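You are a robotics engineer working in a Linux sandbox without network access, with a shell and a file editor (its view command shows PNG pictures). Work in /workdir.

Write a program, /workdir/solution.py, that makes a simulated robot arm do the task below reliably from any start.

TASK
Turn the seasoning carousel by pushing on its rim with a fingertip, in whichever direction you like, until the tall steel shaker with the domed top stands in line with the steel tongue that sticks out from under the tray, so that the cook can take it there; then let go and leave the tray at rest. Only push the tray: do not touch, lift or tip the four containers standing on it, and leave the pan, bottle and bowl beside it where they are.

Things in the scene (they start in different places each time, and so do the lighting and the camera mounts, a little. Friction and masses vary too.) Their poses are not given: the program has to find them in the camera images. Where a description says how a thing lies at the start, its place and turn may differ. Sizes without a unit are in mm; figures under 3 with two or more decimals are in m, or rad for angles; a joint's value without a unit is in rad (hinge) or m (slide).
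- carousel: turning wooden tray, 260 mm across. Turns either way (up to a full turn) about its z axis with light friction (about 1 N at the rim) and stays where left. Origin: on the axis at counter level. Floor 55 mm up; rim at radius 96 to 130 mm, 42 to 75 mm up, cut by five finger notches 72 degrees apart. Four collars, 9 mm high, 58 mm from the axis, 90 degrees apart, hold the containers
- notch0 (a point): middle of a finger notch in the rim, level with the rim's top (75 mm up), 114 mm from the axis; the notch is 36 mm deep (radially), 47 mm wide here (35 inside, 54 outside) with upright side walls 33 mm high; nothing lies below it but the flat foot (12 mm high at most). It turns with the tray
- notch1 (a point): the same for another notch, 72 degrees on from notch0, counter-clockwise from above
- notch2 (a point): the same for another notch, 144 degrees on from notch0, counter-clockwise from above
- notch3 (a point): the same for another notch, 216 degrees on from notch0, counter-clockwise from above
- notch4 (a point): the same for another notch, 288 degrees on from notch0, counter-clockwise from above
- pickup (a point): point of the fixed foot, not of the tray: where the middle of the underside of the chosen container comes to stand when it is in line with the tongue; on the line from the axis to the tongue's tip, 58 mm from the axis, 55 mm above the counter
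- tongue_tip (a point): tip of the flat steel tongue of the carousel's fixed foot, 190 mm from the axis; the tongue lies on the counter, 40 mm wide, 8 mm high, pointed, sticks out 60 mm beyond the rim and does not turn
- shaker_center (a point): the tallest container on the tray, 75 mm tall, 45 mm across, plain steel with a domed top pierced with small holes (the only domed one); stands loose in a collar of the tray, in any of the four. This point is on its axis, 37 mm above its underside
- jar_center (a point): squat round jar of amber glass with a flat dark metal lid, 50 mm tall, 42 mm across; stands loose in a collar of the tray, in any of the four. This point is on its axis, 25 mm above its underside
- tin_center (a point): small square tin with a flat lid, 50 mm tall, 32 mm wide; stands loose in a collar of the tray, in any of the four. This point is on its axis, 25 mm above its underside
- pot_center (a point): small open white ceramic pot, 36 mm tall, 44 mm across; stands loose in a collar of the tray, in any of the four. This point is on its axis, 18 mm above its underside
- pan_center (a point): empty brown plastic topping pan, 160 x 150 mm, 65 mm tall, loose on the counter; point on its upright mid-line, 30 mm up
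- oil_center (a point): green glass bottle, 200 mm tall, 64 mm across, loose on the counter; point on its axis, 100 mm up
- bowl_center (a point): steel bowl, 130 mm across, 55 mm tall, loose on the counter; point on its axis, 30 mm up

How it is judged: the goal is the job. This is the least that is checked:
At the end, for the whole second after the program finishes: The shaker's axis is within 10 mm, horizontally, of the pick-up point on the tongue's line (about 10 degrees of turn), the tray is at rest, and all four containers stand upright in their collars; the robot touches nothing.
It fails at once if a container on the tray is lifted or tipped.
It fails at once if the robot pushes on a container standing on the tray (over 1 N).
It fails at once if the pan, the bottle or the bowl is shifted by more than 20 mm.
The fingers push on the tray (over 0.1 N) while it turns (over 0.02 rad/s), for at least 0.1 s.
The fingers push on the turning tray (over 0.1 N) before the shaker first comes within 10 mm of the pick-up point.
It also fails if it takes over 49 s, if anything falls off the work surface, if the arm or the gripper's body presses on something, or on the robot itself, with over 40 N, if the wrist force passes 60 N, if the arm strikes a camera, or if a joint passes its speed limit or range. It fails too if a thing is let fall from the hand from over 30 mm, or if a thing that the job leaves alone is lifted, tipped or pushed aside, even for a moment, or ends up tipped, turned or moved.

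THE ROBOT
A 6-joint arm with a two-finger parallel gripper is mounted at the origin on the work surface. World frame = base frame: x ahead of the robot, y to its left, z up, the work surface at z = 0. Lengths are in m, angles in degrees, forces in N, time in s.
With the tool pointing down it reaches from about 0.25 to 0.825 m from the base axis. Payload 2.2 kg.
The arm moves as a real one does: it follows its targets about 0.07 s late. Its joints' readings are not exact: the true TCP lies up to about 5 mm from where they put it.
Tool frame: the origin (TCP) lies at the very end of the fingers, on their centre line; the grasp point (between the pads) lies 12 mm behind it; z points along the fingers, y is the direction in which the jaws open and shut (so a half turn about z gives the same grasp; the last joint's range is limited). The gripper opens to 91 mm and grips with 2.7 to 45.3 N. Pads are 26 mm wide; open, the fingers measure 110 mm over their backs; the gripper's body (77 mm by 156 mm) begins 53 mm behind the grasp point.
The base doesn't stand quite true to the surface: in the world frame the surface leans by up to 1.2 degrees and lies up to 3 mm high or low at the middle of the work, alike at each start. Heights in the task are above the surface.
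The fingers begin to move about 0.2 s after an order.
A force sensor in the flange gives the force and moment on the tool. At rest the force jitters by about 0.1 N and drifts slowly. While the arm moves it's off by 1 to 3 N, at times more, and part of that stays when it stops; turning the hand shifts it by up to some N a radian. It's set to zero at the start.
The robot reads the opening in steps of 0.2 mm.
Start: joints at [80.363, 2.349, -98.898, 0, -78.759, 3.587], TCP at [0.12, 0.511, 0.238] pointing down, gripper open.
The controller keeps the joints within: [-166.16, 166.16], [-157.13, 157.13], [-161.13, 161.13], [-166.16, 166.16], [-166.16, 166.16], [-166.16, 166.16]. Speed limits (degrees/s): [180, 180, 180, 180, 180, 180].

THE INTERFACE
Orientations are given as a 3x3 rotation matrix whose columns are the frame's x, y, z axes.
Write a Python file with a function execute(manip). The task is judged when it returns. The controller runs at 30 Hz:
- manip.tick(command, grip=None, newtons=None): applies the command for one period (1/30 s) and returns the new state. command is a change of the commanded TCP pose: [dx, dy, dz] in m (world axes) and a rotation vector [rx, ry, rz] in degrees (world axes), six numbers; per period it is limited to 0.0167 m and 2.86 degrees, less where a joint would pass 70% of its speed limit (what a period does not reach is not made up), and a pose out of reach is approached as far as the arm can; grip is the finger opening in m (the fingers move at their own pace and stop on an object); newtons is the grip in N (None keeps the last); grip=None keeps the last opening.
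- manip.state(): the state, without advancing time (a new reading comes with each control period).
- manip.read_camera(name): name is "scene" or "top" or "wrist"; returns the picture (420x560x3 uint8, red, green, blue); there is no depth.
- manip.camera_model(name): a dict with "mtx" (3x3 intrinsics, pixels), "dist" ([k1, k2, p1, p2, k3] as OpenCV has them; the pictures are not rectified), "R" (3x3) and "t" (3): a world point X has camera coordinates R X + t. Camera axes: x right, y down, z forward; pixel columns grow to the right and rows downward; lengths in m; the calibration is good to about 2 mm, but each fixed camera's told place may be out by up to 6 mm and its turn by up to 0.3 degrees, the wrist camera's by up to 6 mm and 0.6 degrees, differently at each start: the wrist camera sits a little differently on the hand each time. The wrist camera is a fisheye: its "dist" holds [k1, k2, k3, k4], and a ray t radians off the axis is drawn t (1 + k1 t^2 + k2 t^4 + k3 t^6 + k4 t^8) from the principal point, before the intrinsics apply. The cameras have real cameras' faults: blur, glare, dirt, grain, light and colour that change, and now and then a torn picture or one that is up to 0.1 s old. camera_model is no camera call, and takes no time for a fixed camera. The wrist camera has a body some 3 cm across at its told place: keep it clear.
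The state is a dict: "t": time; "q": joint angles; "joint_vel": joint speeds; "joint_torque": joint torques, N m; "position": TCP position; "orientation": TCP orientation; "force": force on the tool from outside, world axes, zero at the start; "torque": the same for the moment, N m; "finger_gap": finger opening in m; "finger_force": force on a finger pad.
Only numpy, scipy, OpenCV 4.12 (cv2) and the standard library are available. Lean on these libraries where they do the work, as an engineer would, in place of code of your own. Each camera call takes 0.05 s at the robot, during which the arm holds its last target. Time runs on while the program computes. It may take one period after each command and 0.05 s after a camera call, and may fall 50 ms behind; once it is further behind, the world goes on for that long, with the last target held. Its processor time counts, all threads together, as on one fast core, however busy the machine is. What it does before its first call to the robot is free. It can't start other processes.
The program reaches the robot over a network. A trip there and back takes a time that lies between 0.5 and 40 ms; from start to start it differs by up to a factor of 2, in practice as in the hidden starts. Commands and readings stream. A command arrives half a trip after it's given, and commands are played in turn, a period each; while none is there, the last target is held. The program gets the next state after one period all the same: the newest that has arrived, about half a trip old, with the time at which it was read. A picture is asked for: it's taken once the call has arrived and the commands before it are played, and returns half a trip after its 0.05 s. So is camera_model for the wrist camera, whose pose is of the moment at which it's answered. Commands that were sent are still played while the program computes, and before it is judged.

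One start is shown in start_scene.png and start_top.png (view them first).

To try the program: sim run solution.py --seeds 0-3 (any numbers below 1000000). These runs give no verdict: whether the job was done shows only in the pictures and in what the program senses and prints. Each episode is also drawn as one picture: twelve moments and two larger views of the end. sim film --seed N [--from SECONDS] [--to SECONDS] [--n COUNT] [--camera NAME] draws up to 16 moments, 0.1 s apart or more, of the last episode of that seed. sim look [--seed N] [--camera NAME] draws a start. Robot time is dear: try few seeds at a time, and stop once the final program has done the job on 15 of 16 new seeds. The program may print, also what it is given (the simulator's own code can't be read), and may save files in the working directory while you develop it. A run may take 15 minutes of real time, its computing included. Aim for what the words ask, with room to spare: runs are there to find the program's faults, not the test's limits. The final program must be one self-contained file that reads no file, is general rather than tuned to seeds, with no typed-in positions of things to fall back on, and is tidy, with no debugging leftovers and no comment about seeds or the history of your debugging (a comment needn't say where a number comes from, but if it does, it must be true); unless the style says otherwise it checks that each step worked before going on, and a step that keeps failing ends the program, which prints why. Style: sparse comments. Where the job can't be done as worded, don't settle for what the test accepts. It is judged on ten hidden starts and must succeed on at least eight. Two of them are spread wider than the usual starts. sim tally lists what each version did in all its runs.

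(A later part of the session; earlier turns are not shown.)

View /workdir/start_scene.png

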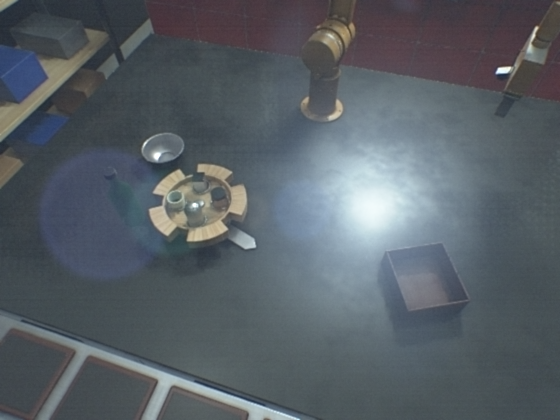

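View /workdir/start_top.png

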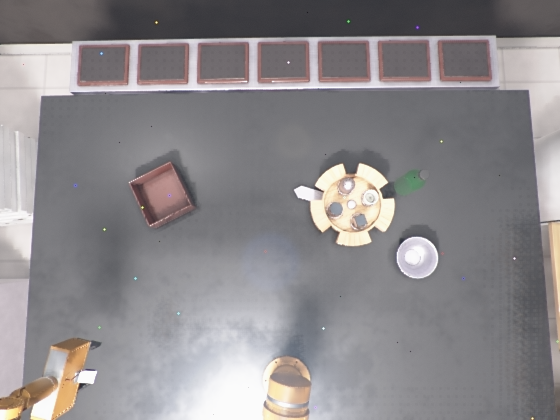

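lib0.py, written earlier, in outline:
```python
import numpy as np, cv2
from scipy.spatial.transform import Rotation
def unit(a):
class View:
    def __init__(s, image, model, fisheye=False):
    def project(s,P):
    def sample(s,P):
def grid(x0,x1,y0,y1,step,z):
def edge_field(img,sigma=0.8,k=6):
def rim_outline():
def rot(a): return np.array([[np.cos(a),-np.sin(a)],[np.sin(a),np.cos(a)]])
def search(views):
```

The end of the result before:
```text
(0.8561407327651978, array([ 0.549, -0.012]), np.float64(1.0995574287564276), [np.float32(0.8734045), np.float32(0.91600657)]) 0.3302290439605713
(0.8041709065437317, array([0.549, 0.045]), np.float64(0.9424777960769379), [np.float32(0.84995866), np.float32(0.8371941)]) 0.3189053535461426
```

```bash
cd /workdir; time sim run probe2.py --seeds 9-12; ls d; cat > mont.py <<'E'
import cv2,numpy as np,pickle,glob,sys
r=[]
for f in sorted(glob.glob('d/w_*')):
  o=pickle.load(open(f,'rb')); r.append(np.hstack([o['w'][i][0][0][...,::-1] for i in (1,3,4)]))
cv2.imwrite('m.png',np.vstack(r))
E
python3 mont.py
```

View /workdir/m.png

```text
seed 9: ran (13.35 s, 0.33 s of it while the program computed)
  peaks (forces smoothed over 0.04 s; joint_speed as a share of its limit): {'wrist_N': 1.61, 'joint_speed': 0.44}
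  printed:
    (0.7901428937911987, array([ 0.513, -0.069]), np.float64(1.1519173063162575), [np.float32(0.7803352), np.float32(0.83011574)]) 0.7083
    [ 0.0021 -0.0001  0.0024] [-0.4 -2.  -0.4] 5.5
    [ 0.0007 -0.0002  0.0002] [-4.3 -3.  -1. ] 7.3
    [-0.0022  0.0006  0.0001] [-8.1 -0.8 -0.7] 9.1
    [0.0024 0.0007 0.0018] [-4.4 -2.9  0.3] 10.9
    [-0.0024  0.     -0.0005] [-4.8 -2.6 -0.3] 11.8
seed 10: ran (13.32 s, 0.29 s of it while the program computed)
  peaks (forces smoothed over 0.04 s; joint_speed as a share of its limit): {'wrist_N': 1.63, 'joint_speed': 0.44}
  printed:
    (0.8676989674568176, array([ 0.549, -0.021]), np.float64(1.1519173063162575), [np.float32(0.8646809), np.float32(0.8817152)]) 0.6833
    [0.002  0.0001 0.0023] [ 0.7  0.9 -0.3] 5.5
    [ 0.0001 -0.0002  0.0002] [ 2.8  1.7 -0.2] 7.2
    [-0.0009  0.0006  0.0002] [5.1 0.4 0.2] 9.0
    [0.0018 0.0009 0.0017] [3.3 2.  1.1] 10.8
    [-0.0024 -0.0002 -0.0004] [ 2.5  2.6 -0.5] 11.8
seed 11: ran (12.97 s, 0.31 s of it while the program computed)
  peaks (forces smoothed over 0.04 s; joint_speed as a share of its limit): {'wrist_N': 1.62, 'joint_speed': 0.44}
  printed:
    (0.7366847991943359, array([0.537, 0.09 ]), np.float64(0.0), [np.float32(0.6758176), np.float32(0.8015207)]) 0.7167
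    [0.0021 0.0005 0.0023] [-0.3 -0.2  0.2] 5.0
    [ 0.0004 -0.0001  0.0002] [-2.4  2.2 -0.7] 6.8
    [-0.0011  0.0004  0.0002] [-1.8  4.7 -0.3] 8.6
    [0.0016 0.0012 0.0018] [-2.1  2.6  0.2] 10.4
    [-0.0022 -0.0007 -0.0004] [-2.7  1.6 -0.1] 11.4
seed 12: ran (13.01 s, 0.33 s of it while the program computed)
  peaks (forces smoothed over 0.04 s; joint_speed as a share of its limit): {'wrist_N': 1.62, 'joint_speed': 0.44}
  printed:
    (0.8661280870437622, array([0.552, 0.126]), np.float64(0.3665191429188092), [np.float32(0.9099895), np.float32(0.8277626)]) 0.7583
    [0.0021 0.0006 0.0023] [-0.9  0.3  0.4] 5.0
    [ 0.0001 -0.0003  0.0002] [0.4 1.7 0.4] 6.8
    [-0.0008  0.0005  0.0003] [2.1 2.7 0. ] 8.6
    [0.0016 0.0013 0.0017] [0.2 2.2 0. ] 10.4
    [-0.0022 -0.0008 -0.0004] [-0.3  2.   0.4] 11.5
seed 9 drawn, picture: /workdir/pics/film_6_9.png
seed 10 drawn, picture: /workdir/pics/film_6_10.png
seed 11 drawn, picture: /workdir/pics/film_6_11.png
seed 12 drawn, picture: /workdir/pics/film_6_12.png
4 run
p0_68358.pk
p1_68416.pk
w_513_-68.pk
w_537_90.pk
w_549_-20.pk
w_552_126.pk

real	0m17.168s
user	0m0.031s
sys	0m0.000s
```

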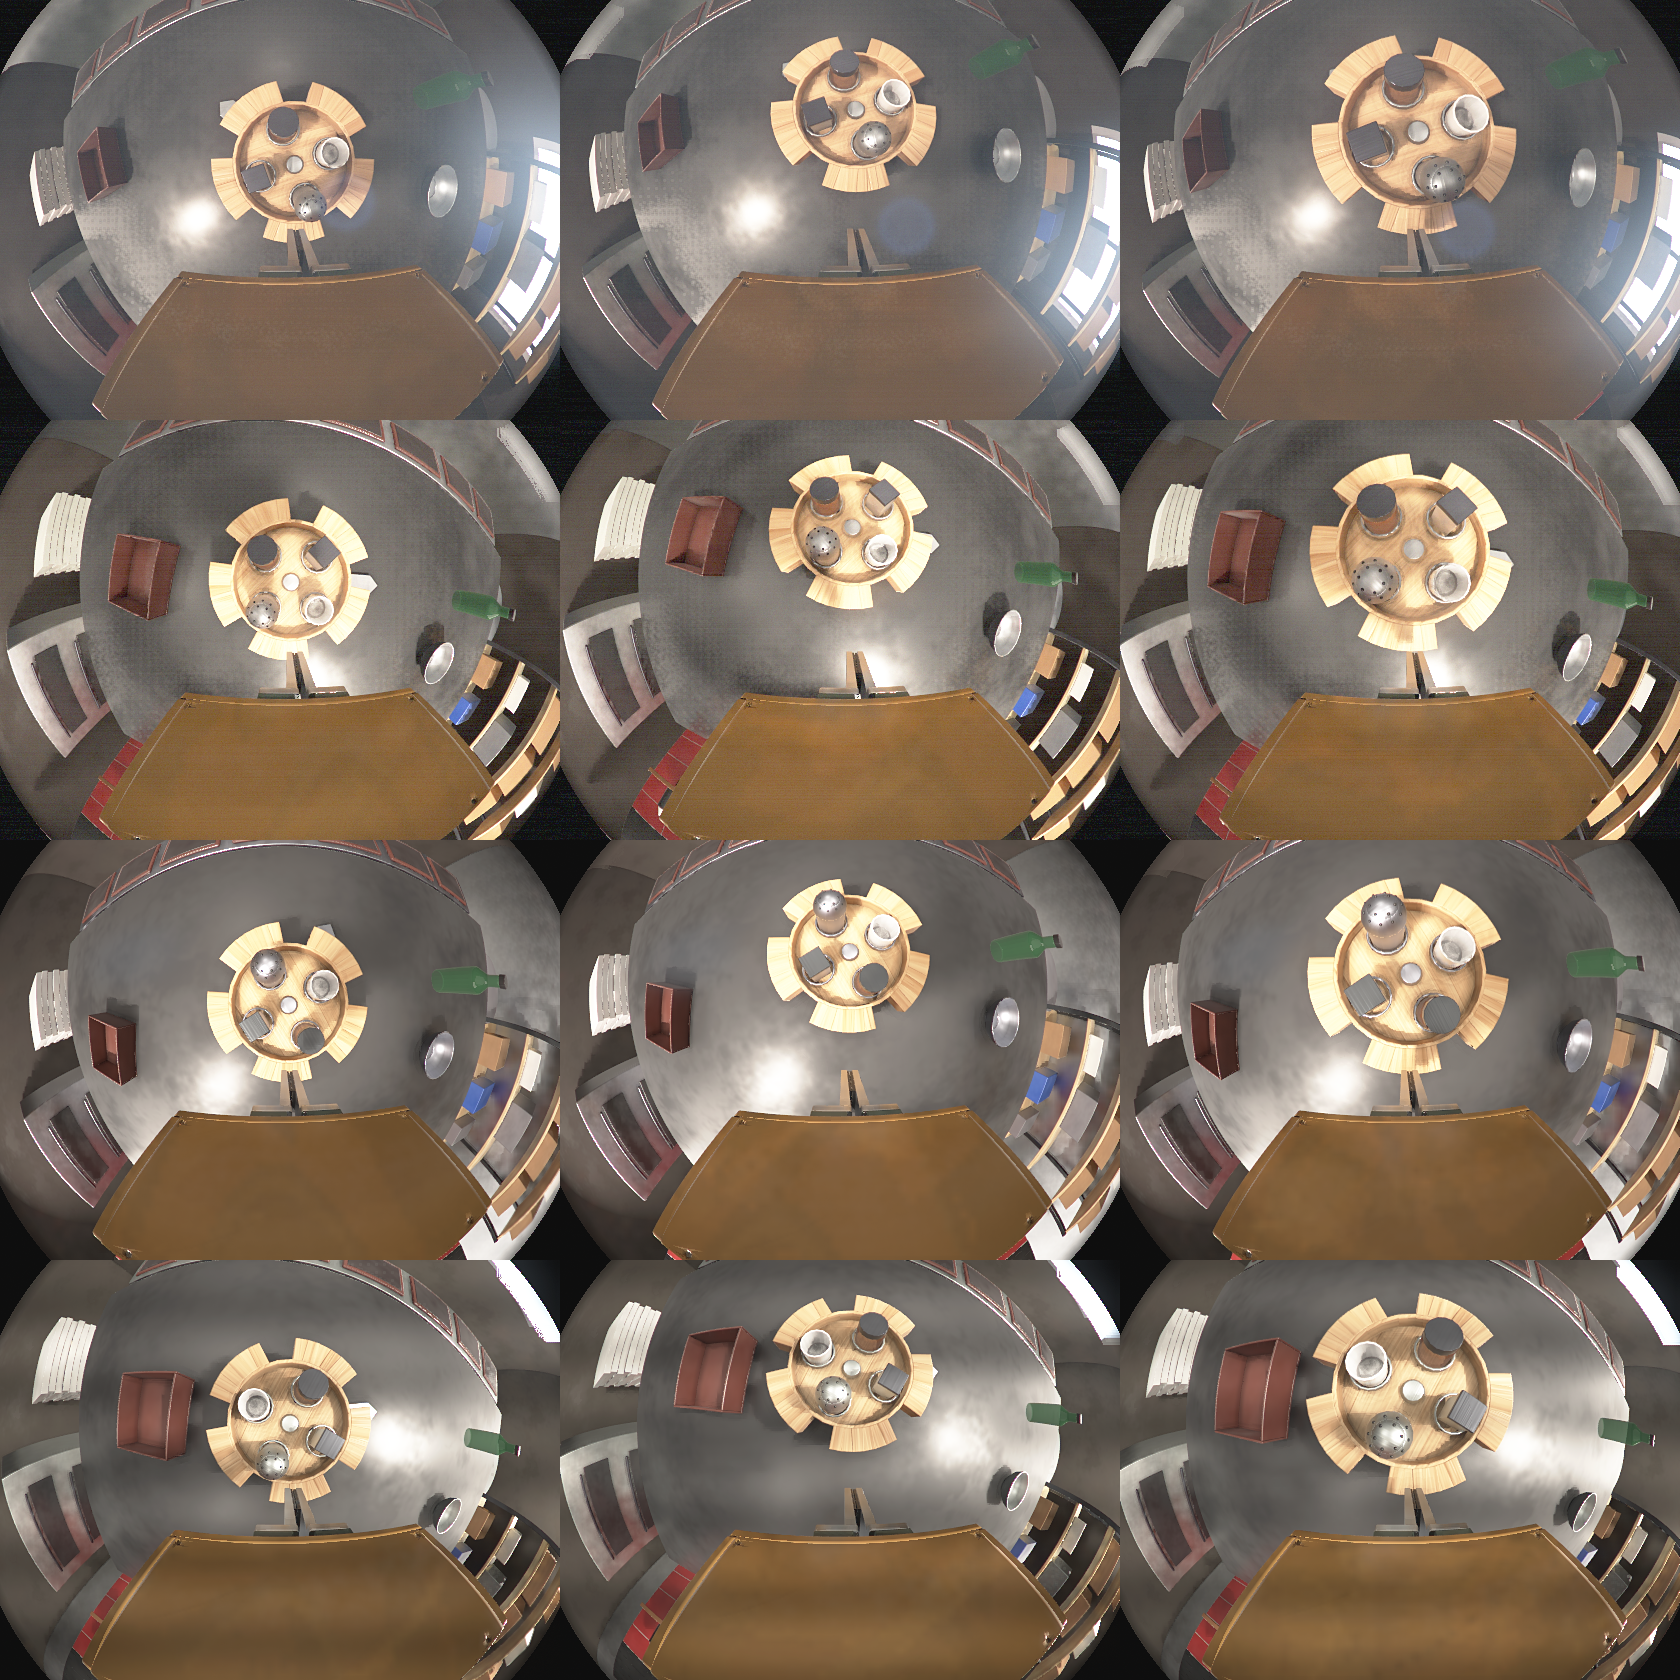

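```bash
cd /workdir; cat > t1.py <<'E'
from lib0 import *
import pickle,glob
r=[]
for f in sorted(glob.glob('d/w_*'))[:3]:
  o=pickle.load(open(f,'rb')); c=o['c'][1]; a=o['c'][2]
  row=[]
  for v,z in [(View(np.median(o['w'][1][0],0),o['w'][1][1],True),.075),(View(np.median(o['top'][0],0),o['top'][1]),.008),(View(np.median(o['scene'][0],0),o['scene'][1]),.008)]:
    st=.0005 if z>.05 else .00075; h=300*st
    im=v.sample(grid(c[0]-h,c[0]+h-1e-6,c[1]-h,c[1]+h-1e-6,st,z)).astype(np.uint8)[...,::-1].copy()
    if z>.05:
      for p in RP@rot(a).T: cv2.circle(im,tuple(int(x) for x in p/st+300),1,(255,0,0),-1)
    else:
      for rr in (.13,.16,.19): cv2.circle(im,(300,300),int(rr/st),(255,0,0),1)
    row.append(im)
  r.append(np.hstack(row))
  v=View(o['w'][1][0][0],o['w'][1][1],True); s=o['w'][1][2]; print(s['orientation'].T@(v.eye-s['position']), s['finger_gap'], v.project(s['position']))
cv2.imwrite('m.png',np.vstack(r))
E
python3 t1.py
```

View /workdir/m.png

View /workdir/pics/film_6_9.png

```text
[ 0.07947713 -0.01541188 -0.15113754] 0.000516 [293.10820905 237.08438228]
[ 0.07969768 -0.01547139 -0.15128796] 0.000516 [293.16542639 237.42318141]
[ 0.07969348 -0.0155282  -0.1512946 ] 0.000516 [293.20745612 237.41939027]
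```

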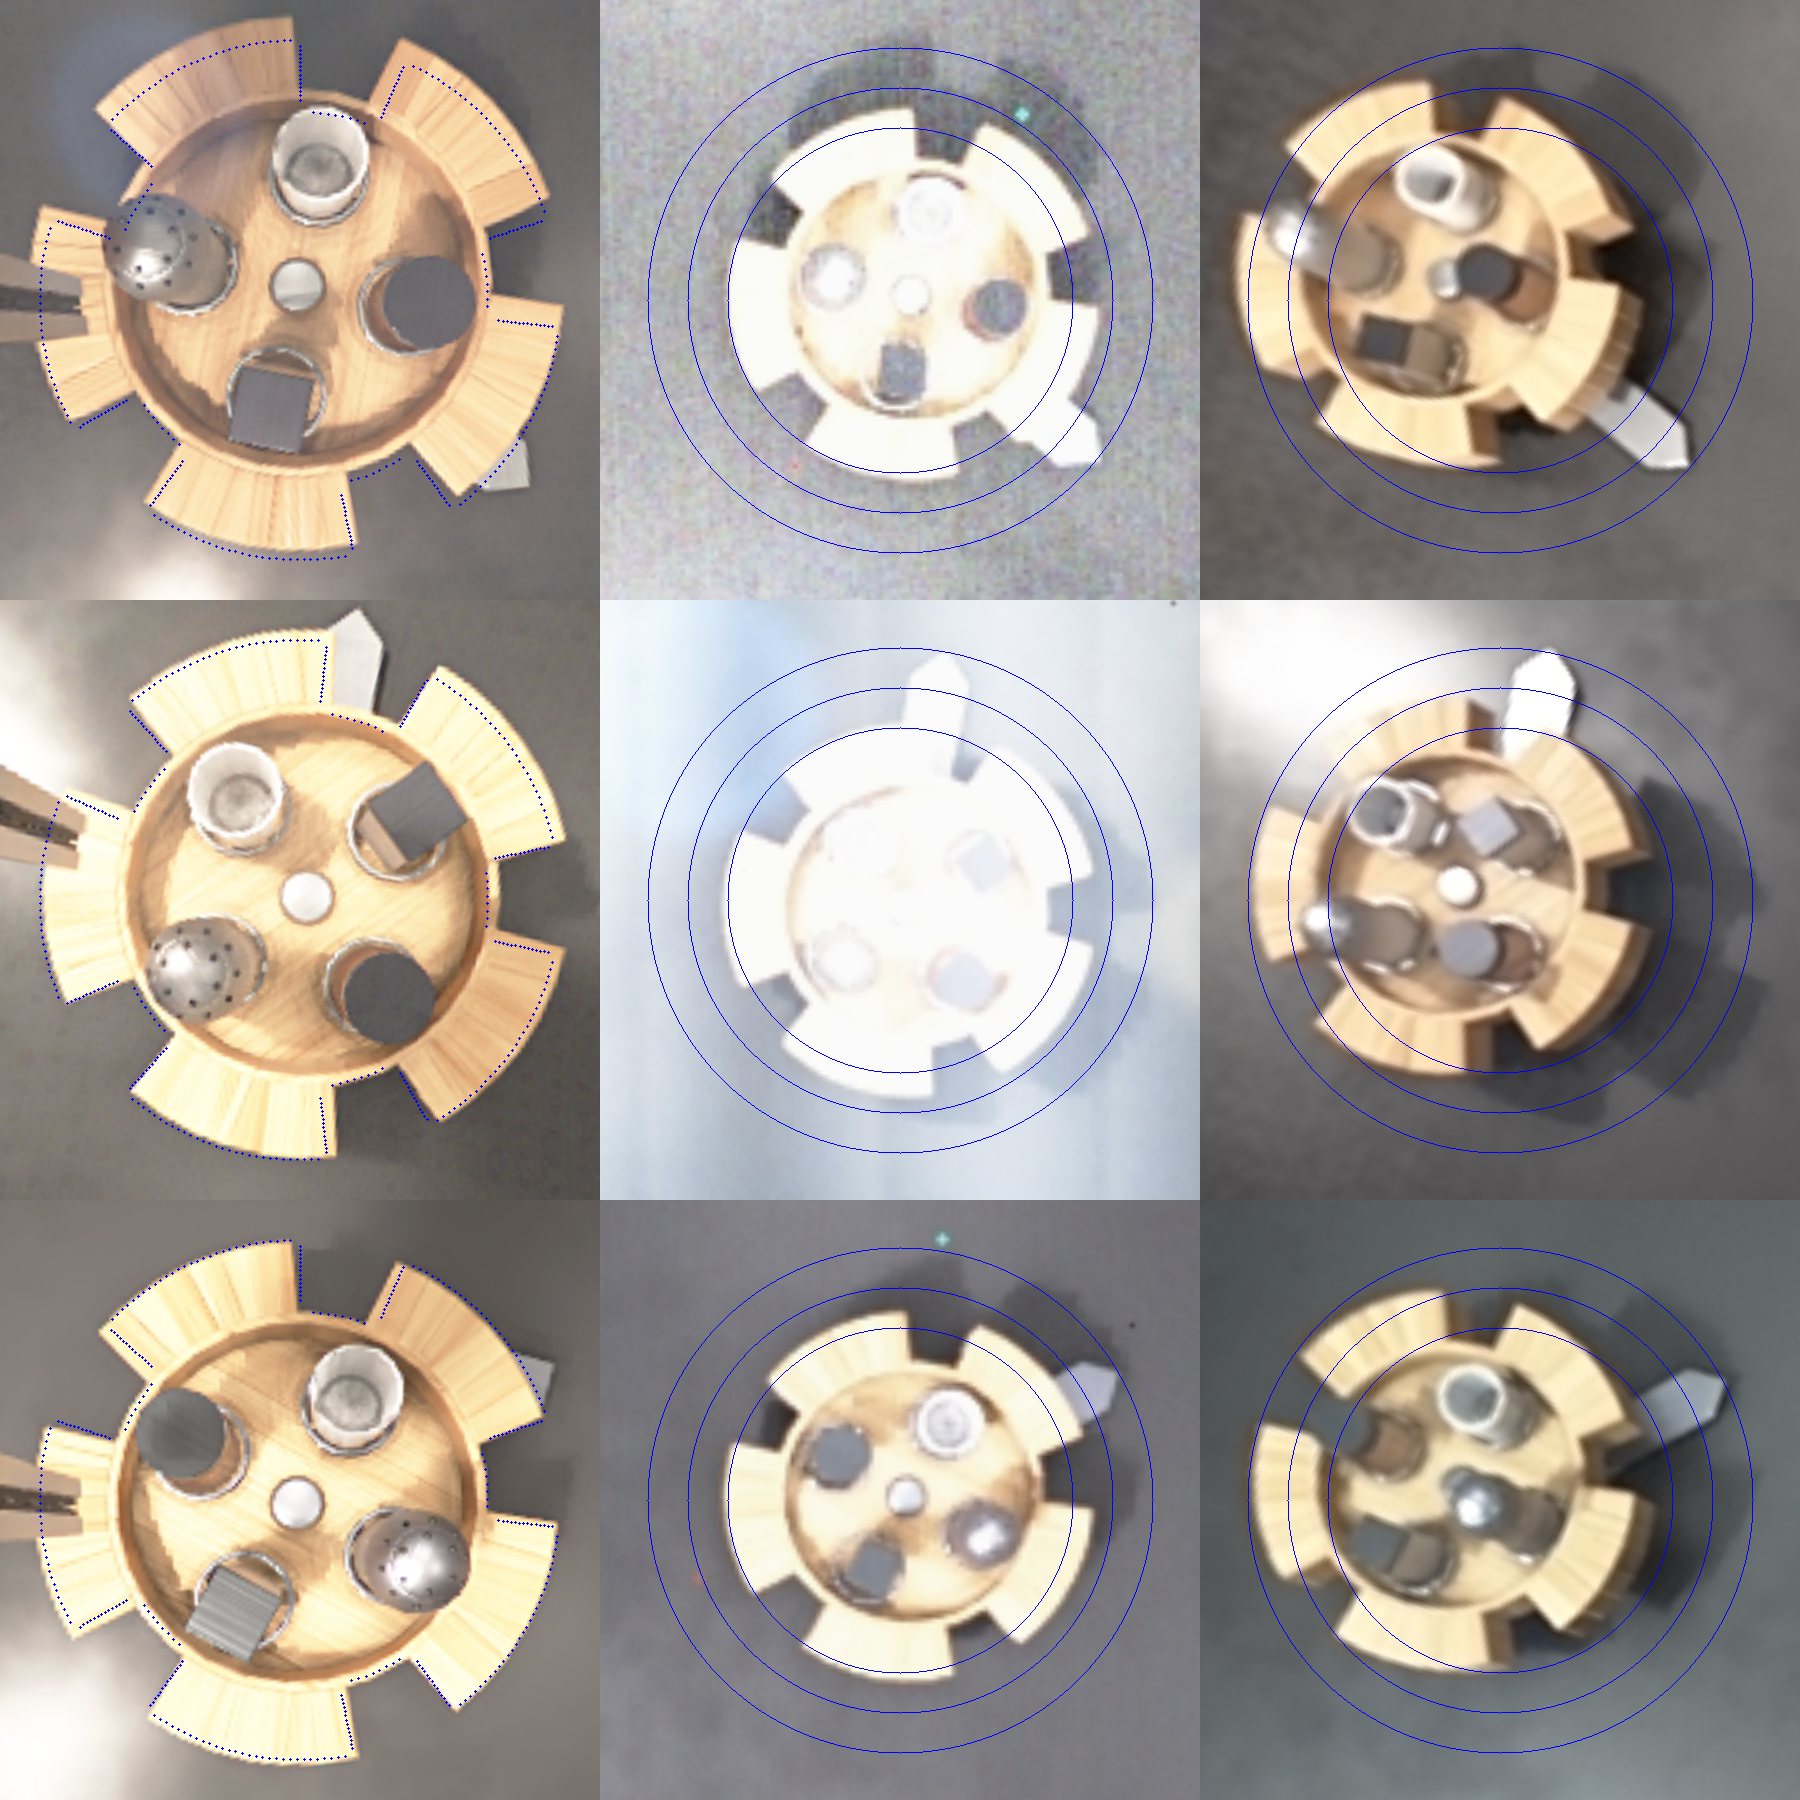

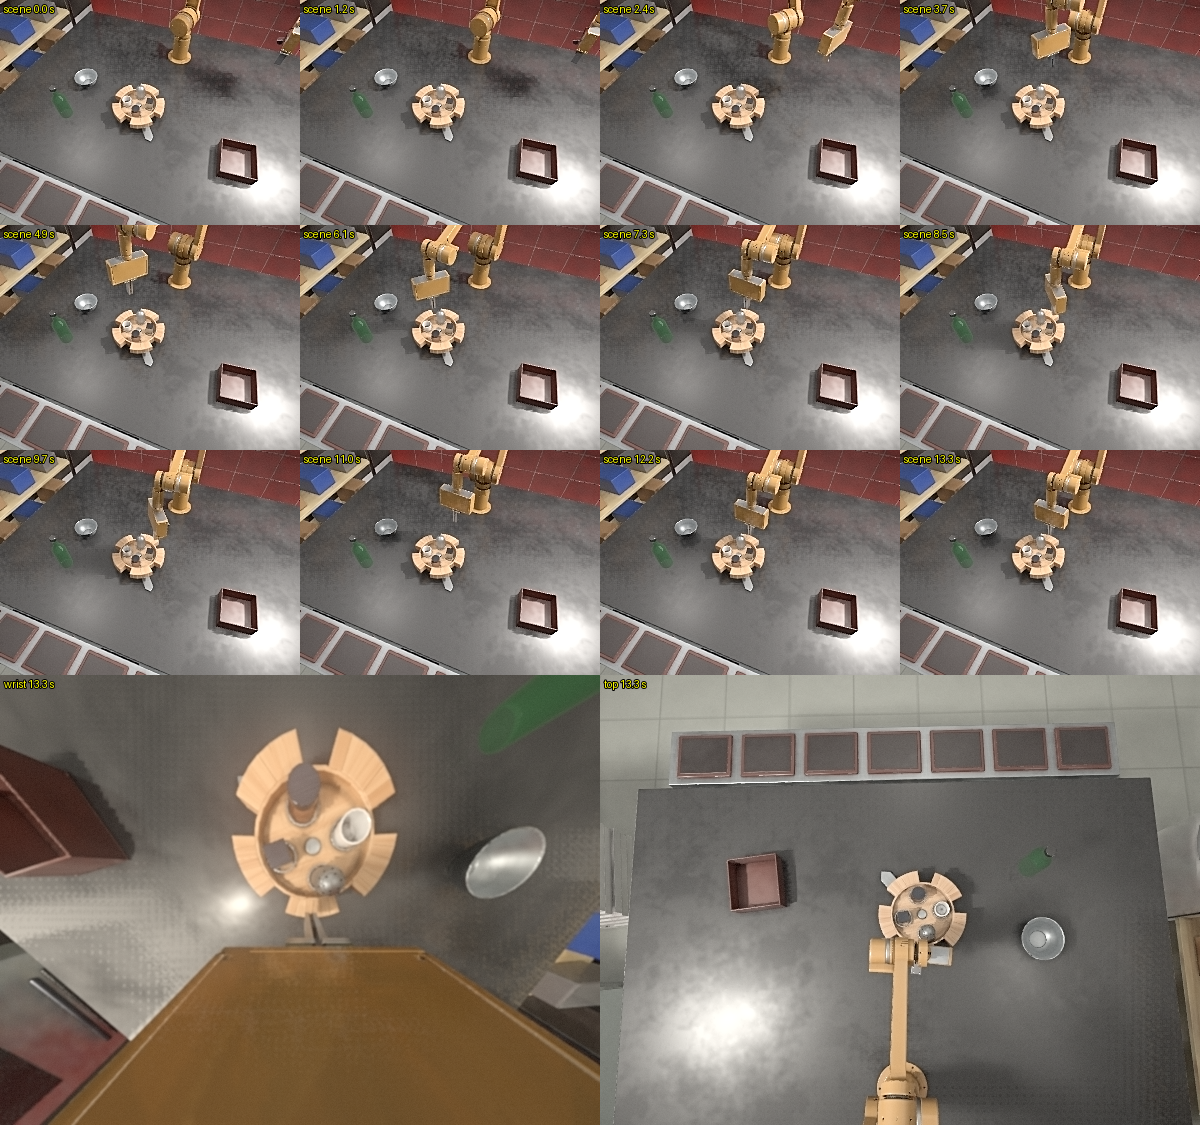

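```bash
cd /workdir; cat > per.py <<'E'
"""Turn the seasoning carousel with a fingertip until the shaker is in line with the tongue."""
from itertools import permutations

import cv2
import numpy as np
from scipy.ndimage import maximum_filter1d
from scipy.optimize import minimize
from scipy.spatial.transform import Rotation

cv2.setNumThreads(1)

DEG = np.pi / 180
PITCH = 72 * DEG
NOTCH_HALF = 12 * DEG
RIM_Z, RIM_R, NOTCH_R = 0.075, 0.130, 0.094
FLOOR_Z, COLLAR_R = 0.055, 0.058
SHAKER_R, SHAKER_H = 0.0225, 0.075
ANGLES = np.arange(360) * DEG
UP = np.array([0.0, 0.0, 1.0])


class Failure(Exception):
    pass


def wrap(angle, period=2 * np.pi):
    return (angle + period / 2) % period - period / 2


def radial(angle):
    return np.stack([np.cos(angle), np.sin(angle), np.zeros_like(angle)], -1)


def turned(points, angle):
    """Points (n, 3) turned about z by one angle or by each of several."""
    return np.einsum("...ij,nj->...ni", spin(angle), points)


def spin(angle):
    return Rotation.from_euler("z", angle).as_matrix()


def plane(xs, ys, z):
    x, y = np.meshgrid(xs, ys)
    return np.dstack([x, y, np.full_like(x, z)])


# An outline is a pair of arrays: points on edges, and the edges' directions there.

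def line(a, b, n):
    a, b = np.array(a), np.array(b)
    points = a + np.outer((np.arange(n) + 0.5) / n, b - a)
    return points, np.tile((b - a) / np.linalg.norm(b - a), (n, 1))


def arc(radius, z, start, stop, n):
    angles = start + (np.arange(n) + 0.5) / n * (stop - start)
    return radius * radial(angles) + z * UP, radial(angles + np.pi / 2)


def joined(outlines):
    return tuple(np.vstack(part) for part in zip(*outlines))


def rim_outline():
    parts = []
    for notch in np.arange(5) * PITCH:
        parts.append(arc(RIM_R, RIM_Z, notch + 14 * DEG, notch + 58 * DEG, 26))
        parts.append(arc(NOTCH_R, RIM_Z, notch - 8 * DEG, notch + 8 * DEG, 6))
        for wall in (radial(notch - NOTCH_HALF), radial(notch + NOTCH_HALF)):
            parts.append(line(0.099 * wall + RIM_Z * UP, 0.127 * wall + RIM_Z * UP, 12))
    return joined(parts)


RIM = rim_outline()
TONGUE = joined([line((x0, side * y0, 0.008), (x1, side * y1, 0.008), 12)
                 for side in (-1, 1)
                 for x0, y0, x1, y1 in ((0.135, 0.02, 0.168, 0.02), (0.171, 0.019, 0.189, 0.001))])
JAR_LID = arc(0.021, FLOOR_Z + 0.050, 0, 2 * np.pi, 32)
POT_LIP = arc(0.022, FLOOR_Z + 0.036, 0, 2 * np.pi, 32)
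TIN_SIDE = line((0.016, -0.013, FLOOR_Z + 0.050), (0.016, 0.013, FLOOR_Z + 0.050), 6)
TIN_LID = joined([[turned(part, k * np.pi / 2) for part in TIN_SIDE] for k in range(4)])


def edge_field(image, sigma=0.8):
    """Edge normals as doubled-angle vectors, whose length saturates at 1 with contrast."""
    image = cv2.GaussianBlur(image, (0, 0), sigma)
    gx, gy = (cv2.Sobel(image, cv2.CV_32F, dx, 1 - dx) / 8 for dx in (1, 0))
    xx, yy, xy = (gx * gx).sum(2), (gy * gy).sum(2), (gx * gy).sum(2)
    norm = xx + yy + 6 * np.median((xx + yy)[::4, ::4]) + 20
    return np.dstack([(xx - yy) / norm, 2 * xy / norm]).astype(np.float32), xx + yy


def lookup(image, pixels):
    flat = pixels.reshape(-1, pixels.shape[-2], 2).astype(np.float32)
    values = cv2.remap(image, flat, None, cv2.INTER_LINEAR, borderMode=cv2.BORDER_REPLICATE)
    return values.reshape(pixels.shape[:-1] + image.shape[2:])


class View:
    """A picture with its camera model and, once fitted, the tray's pose as this picture has it."""

    def __init__(self, frames, model, fisheye):
        self.image = np.median(frames, axis=0).astype(np.float32)
        self.K, self.dist, self.R, self.t = (np.array(model[k], float) for k in ("mtx", "dist", "R", "t"))
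        self.fisheye = fisheye
        self.eye = -self.R.T @ self.t
        field, energy = edge_field(self.image)
        # Damping each edge's flanks keeps its ridge sharp where the contrast saturates.
        ridge = np.sqrt((energy + 1) / (cv2.dilate(energy, np.ones((3, 3))) + 1))
        self.field = field * ridge[..., None]
        self.centre = self.phase = self.quality = None

    def project(self, points):
        x, y, z = np.moveaxis(points @ self.R.T + self.t, -1, 0)
        if self.fisheye:
            r = np.hypot(x, y) + 1e-12
            off_axis = np.arctan2(r, z)
            scale = off_axis * np.polyval(np.r_[self.dist[::-1], 1], off_axis ** 2) / r
            u, v = x * scale, y * scale
        else:
            k1, k2, p1, p2, k3 = self.dist
            x, y = x / z, y / z
            r2 = x * x + y * y
            scale = 1 + r2 * (k1 + r2 * (k2 + r2 * k3))
            u = x * scale + 2 * p1 * x * y + p2 * (r2 + 2 * x * x)
            v = y * scale + 2 * p2 * x * y + p1 * (r2 + 2 * y * y)
        return np.stack([self.K[0, 0] * u + self.K[0, 2], self.K[1, 1] * v + self.K[1, 2]], -1)

    def colours(self, points):
        return lookup(self.image, self.project(points))

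    def edges(self, points, directions):
        """Per point, from -1 to 1: how well the picture shows an edge there in that direction."""
        pixels = self.project(points)
        du, dv = np.moveaxis(self.project(points + 1e-4 * directions) - pixels, -1, 0)
        field = lookup(self.field, pixels)
        return (field[..., 0] * (dv * dv - du * du) - field[..., 1] * 2 * du * dv) / (du * du + dv * dv + 1e-12)

    def fit_tray(self, centre, phase):
        """Refine the tray's pose from a guess; only the wrist camera is near enough to see height."""
        steps = np.arange(-0.018, 0.0181, 0.002)
        shifts = plane(steps, steps, 0).reshape(-1, 1, 3)
        starts = []
        for turn in np.arange(-6, 7, 2):
            points, directions = (turned(part[::3], phase + turn * DEG) for part in RIM)
            scores = self.edges(centre + shifts + points, directions).mean(-1)
            starts.append((scores.max(), *(1000 * shifts[scores.argmax(), 0, :2]), turn, 0))

        def pose(p):
            return centre + np.array([p[0], p[1], p[3] * self.fisheye]) / 1000, phase + p[2] * DEG

        def cost(p):
            origin, angle = pose(p)
            points, directions = (turned(part, angle) for part in RIM)
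            return -self.edges(origin + points, directions).mean()

        fits = []
        for height in (-5, 5) if self.fisheye else (0,):
            start = np.array(max(starts)[1:]) + (0, 0, 0, height)
            simplex = np.vstack([start, start + np.diag([2, 2, 1, -np.copysign(4, height)])])
            fits.append(minimize(cost, start, method="Nelder-Mead",
                                 options=dict(initial_simplex=simplex, xatol=0.05, fatol=1e-3)))
        best = min(fits, key=lambda fit: fit.fun)
        (self.centre, self.phase), self.quality = pose(best.x), -best.fun
        return self


def search_tray(views):
    """Rough centre and notch phase, by matching the rim on pictures rectified to its height."""
    step, half = 0.003, 46
    grid = plane(np.arange(0.1, 0.95, step), np.arange(-0.65, 0.65, step), RIM_Z)
    fields = [edge_field(view.colours(grid))[0] for view in views]
    normals = np.arctan2(RIM[1][:, 1], RIM[1][:, 0]) + np.pi / 2
    found = []
    for phase in np.arange(0, PITCH, 3 * DEG):
        template = np.zeros((2 * half + 1, 2 * half + 1, 2), np.float32)
        cells = np.rint(turned(RIM[0], phase) / step).astype(int) + half
        np.add.at(template, (cells[:, 1], cells[:, 0]), radial(2 * (normals + phase))[:, :2] / len(cells))
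        maps = [cv2.matchTemplate(field, template, cv2.TM_CCORR) for field in fields]
        total = np.mean([0.8 * cv2.dilate(m, np.ones((5, 5))) + 0.2 * m for m in maps], axis=0)
        _, score, _, (col, row) = cv2.minMaxLoc(total)
        found.append((score, grid[row + half, col + half] - RIM_Z * UP, phase))
    return max(found, key=lambda entry: entry[0])


def tongue_scores(view):
    """Edge support for the tongue at each whole degree; what the tray hides counts as nothing."""
    points, directions = (turned(part, ANGLES) for part in TONGUE)
    eye = view.eye - view.centre
    visible = np.ones(points.shape[:2], bool)
    for z in (0.042, RIM_Z):
        crossing = points + (eye - points) * (z - points[..., 2:]) / (eye[2] - points[..., 2:])
        visible &= np.hypot(crossing[..., 0], crossing[..., 1]) > RIM_R + 0.003
    return np.max([(view.edges(view.centre + points + slip * radial(ANGLES)[:, None], directions) * visible).mean(-1)
                   for slip in (-0.003, 0, 0.003)], axis=0)


def peak(scores):
    """Angle and height of the best of 360 scores, and its lead over the best one elsewhere."""
    best = scores.argmax()
    before, top, after = scores[[best - 1, best, (best + 1) % 360]]
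    angle = (best + 0.5 * (before - after) / min(before - 2 * top + after, -1e-9)) * DEG
    return angle, top, top - scores[np.abs(wrap(ANGLES - angle)) > 20 * DEG].max()


def container_scores(view):
    """Support for the shaker, jar, tin and pot standing at each whole degree of the collars' circle."""
    places = view.centre + COLLAR_R * radial(ANGLES)[:, None]

    def support(outline):
        return view.edges(places + outline[0], outline[1]).mean(-1)

    tin = np.max([support([turned(part, a) for part in TIN_LID]) for a in np.arange(0, 90, 10) * DEG], axis=0)

    dome = places + (FLOOR_Z + SHAKER_H - SHAKER_R) * UP
    sight = dome - view.eye
    sight /= np.linalg.norm(sight, axis=-1, keepdims=True)
    across = np.cross(sight, (1, 0, 0))
    across /= np.linalg.norm(across, axis=-1, keepdims=True)
    around = ANGLES[::10, None]
    outward = np.cos(around) * across + np.sin(around) * np.cross(sight, across)
    silhouette = view.edges(dome + SHAKER_R * outward, np.cross(sight, outward)).mean(-1)

    # The dome's holes are dark spots: the smaller curvature of log brightness is positive there.
    grey = cv2.GaussianBlur(np.log(view.image.mean(2) + 20), (0, 0), 0.9)
    xx, yy, xy = (cv2.Sobel(grey, cv2.CV_32F, dx, dy) / 4 for dx, dy in ((2, 0), (0, 2), (1, 1)))
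    spots = np.clip((xx + yy) / 2 - np.hypot((xx - yy) / 2, xy), 0, 0.05)
    disc = plane(*[np.arange(-0.018, 0.0181, 0.001)] * 2, 0).reshape(-1, 3)
    disc = disc[np.linalg.norm(disc, axis=1) < 0.018]
    disc[:, 2] = np.sqrt(SHAKER_R ** 2 - (disc ** 2).sum(1))
    holes = lookup(spots ** 2, view.project(dome + disc)).mean(-1)
    return np.array([silhouette, support(JAR_LID), tin, support(POT_LIP), holes / holes.max()])
E
cat > t2.py <<'E'
from per import *
import pickle,glob,time
np.set_printoptions(precision=2,suppress=True,linewidth=170)
rows=[]
for f in sorted(glob.glob('d/w_*')):
  o=pickle.load(open(f,'rb')); t=time.time()
  F=[View(*o[n],False) for n in ('top','scene')]
  sc,c,ph=search_tray(F); print(f,sc,c,ph/DEG,time.time()-t)
  W=[View(w[0],w[1],True) for w in o['w']]
  for v in F+W:
    t=time.time(); v.fit_tray(c,ph); a,h,l=peak(tongue_scores(v)); print('  ',(v.centre-c)*1000,'%.1f q%.2f t%.2f | tongue %.1f %.2f %.2f'%(v.phase/DEG,v.quality,time.time()-t,a/DEG,h,l))
  A=np.vstack([np.hstack([np.eye(2),w[2]['orientation'][:2,:2]]) for w in o['w'][:3]]); b=np.concatenate([(v.centre-c)[:2]*1000 for v in W[:3]])
  x=np.linalg.lstsq(A,b,rcond=None)[0]; print('  cal',x,A@x-b)
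  t=time.time();S=np.mean([container_scores(v) for v in W[:3]],0);print(time.time()-t)
  for s in S: print('   ',np.array(peak(s))/[DEG,1,1], wrap(peak(s)[0]-W[1].phase,18*DEG)/DEG)
  a=peak(S[4])[0]; row=[]
  for v in W:
    p=v.centre+COLLAR_R*radial(a); u=v.project(p+.11*UP).astype(int)
    im=cv2.resize(v.image[u[1]-40:u[1]+40,u[0]-40:u[0]+40].astype(np.uint8),None,fx=4,fy=4,interpolation=cv2.INTER_CUBIC)
    for z,r in((.055,.0225),(.1075,.0225),(.13,.001)):
      for q in v.project(p+arc(r,z,0,6.28,24)[0]): cv2.circle(im,tuple(int(k) for k in (q-u+40.5)*4),1,(255,0,0),-1)
    row.append(im)
  rows.append(np.hstack(row))
cv2.imwrite('m.png',np.vstack(rows)[...,::-1])
E
python3 t2.py
```

View /workdir/m.png

```text
d/w_513_-68.pk 0.8022497892379761 [ 0.51 -0.07  0.  ] 66.0 0.3452620506286621
   [ 5.33 -2.38  0.  ] 64.9 q0.58 t0.03 | tongue 40.2 0.71 0.60
   [-2.69 -0.04  0.  ] 65.2 q0.66 t0.03 | tongue 40.3 0.86 0.65
   [ 1.18 -8.48  4.  ] 64.9 q0.72 t0.04 | tongue 39.8 0.42 0.29
   [ 0.25 -8.91  6.28] 64.9 q0.71 t0.05 | tongue 39.9 0.46 0.32
   [-0.4  -7.17  6.44] 64.9 q0.69 t0.04 | tongue 39.8 0.44 0.36
   [-0.59 -9.9   6.65] 64.8 q0.76 t0.05 | tongue 40.0 0.17 0.11
   [ 1.53 -8.98  7.21] 65.0 q0.70 t0.05 | tongue 105.1 0.12 0.03
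  cal [ 0.86 -7.45 -0.59  1.16] [ 0.17 -0.16 -0.13  0.4  -0.04 -0.23]
0.11749076843261719
    [191.44   0.41   0.06] 0.5536057428048023
    [11.9   0.52  0.13] 1.0125053265454957
    [100.16   0.5    0.18] -0.7263675346574798
    [281.07   0.69   0.26] 0.18836079132270914
    [190.93   1.     0.43] 0.04906867152794054
d/w_537_90.pk 0.7600904703140259 [0.54 0.09 0.  ] 0.0 0.32882142066955566
   [-2.25 -0.01  0.  ] -1.8 q0.46 t0.03 | tongue 280.5 0.63 0.49
   [ 1.75 -2.    0.  ] 0.8 q0.68 t0.03 | tongue 280.6 0.66 0.44
   [ 7.14 -7.98  2.25] -0.3 q0.71 t0.05 | tongue 280.3 0.32 0.24
   [ 2.09 -3.76  3.89] -0.3 q0.73 t0.05 | tongue 280.4 0.30 0.15
   [2.02 2.7  3.71] -0.2 q0.76 t0.04 | tongue 280.2 0.40 0.20
   [ 1.01 -5.97  2.67] -0.2 q0.72 t0.04 | tongue 280.2 0.36 0.31
   [ 3.49 -3.59  3.97] -0.4 q0.70 t0.05 | tongue 224.6 0.04 0.00
  cal [ 8.09 -0.94 -6.67  1.92] [ 0.09  0.15 -0.26 -0.16  0.18  0.01]
0.09855818748474121
    [143.58   0.39   0.08] -0.11743650132982414
    [52.42  0.47  0.11] -1.2780461401585392
    [324.48   0.62   0.28] 0.7806868672112276
    [234.32   0.63   0.23] 0.620453036851939
    [142.88   1.     0.51] -0.8159433633675723
d/w_549_-20.pk 0.8910284042358398 [ 0.55 -0.02  0.  ] 63.0 0.3271486759185791
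   [-1.68 -3.55  0.  ] 64.4 q0.73 t0.03 | tongue 330.3 0.65 0.49
   [0.92 1.64 0.  ] 64.7 q0.76 t0.03 | tongue 330.8 0.86 0.75
   [-6.39 -6.43  0.02] 64.6 q0.74 t0.04 | tongue 330.5 0.31 0.17
   [-3.13  0.45  1.68] 64.6 q0.75 t0.04 | tongue 330.6 0.37 0.27
   [3.68 1.94 1.49] 64.5 q0.76 t0.04 | tongue 330.4 0.37 0.26
   [-4.01 -0.76  1.07] 64.5 q0.78 t0.04 | tongue 133.4 0.06 0.03
   [-1.85  0.26  2.02] 64.8 q0.69 t0.04 | tongue 129.0 0.09 0.01
  cal [ 1.43 -5.49 -5.1  -5.78] [ 0.16  0.06 -0.3   0.04  0.14 -0.1 ]
0.09847855567932129
    [27.57  0.55  0.23] -1.0579319933908276
    [299.06   0.49   0.05] 0.438305394989537
    [119.67   0.45   0.07] 1.0447254735337594
    [298.78   0.69   0.33] 0.155688512833541
    [27.76  1.    0.36] -0.8654090961899336
d/w_552_126.pk 0.8759118914604187 [0.55 0.13 0.  ] 21.0 0.33113598823547363
   [-0.34  0.08  0.  ] 21.5 q0.74 t0.03 | tongue 293.3 0.84 0.57
   [ 3.12 -2.05  0.  ] 21.9 q0.72 t0.03 | tongue 293.8 0.90 0.77
   [ 0.18 -3.46  7.48] 21.4 q0.66 t0.05 | tongue 293.1 0.34 0.27
   [ 2.27 -2.15  8.93] 21.4 q0.69 t0.06 | tongue 293.2 0.29 0.19
   [ 2.94 -3.16  8.74] 21.3 q0.71 t0.05 | tongue 293.3 0.31 0.24
   [ 1.81 -3.79  8.31] 21.0 q0.73 t0.05 | tongue 292.9 0.23 0.11
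   [ 3.57 -2.16  9.31] 21.6 q0.72 t0.07 | tongue 89.9 0.05 0.01
  cal [ 1.81 -4.12  0.36 -1.68] [ 0.17  0.25 -0.48 -0.24  0.3  -0.01]
0.10082077980041504
    [79.58  0.4   0.06] 4.140304232662501
    [73.92  0.46  0.06] -1.5197722621974816
    [256.76   0.48   0.08] 1.3203887962856309
    [74.99  0.79  0.48] -0.4581191167292593
    [166.01   0.98   0.45] 0.5704958350275213
```

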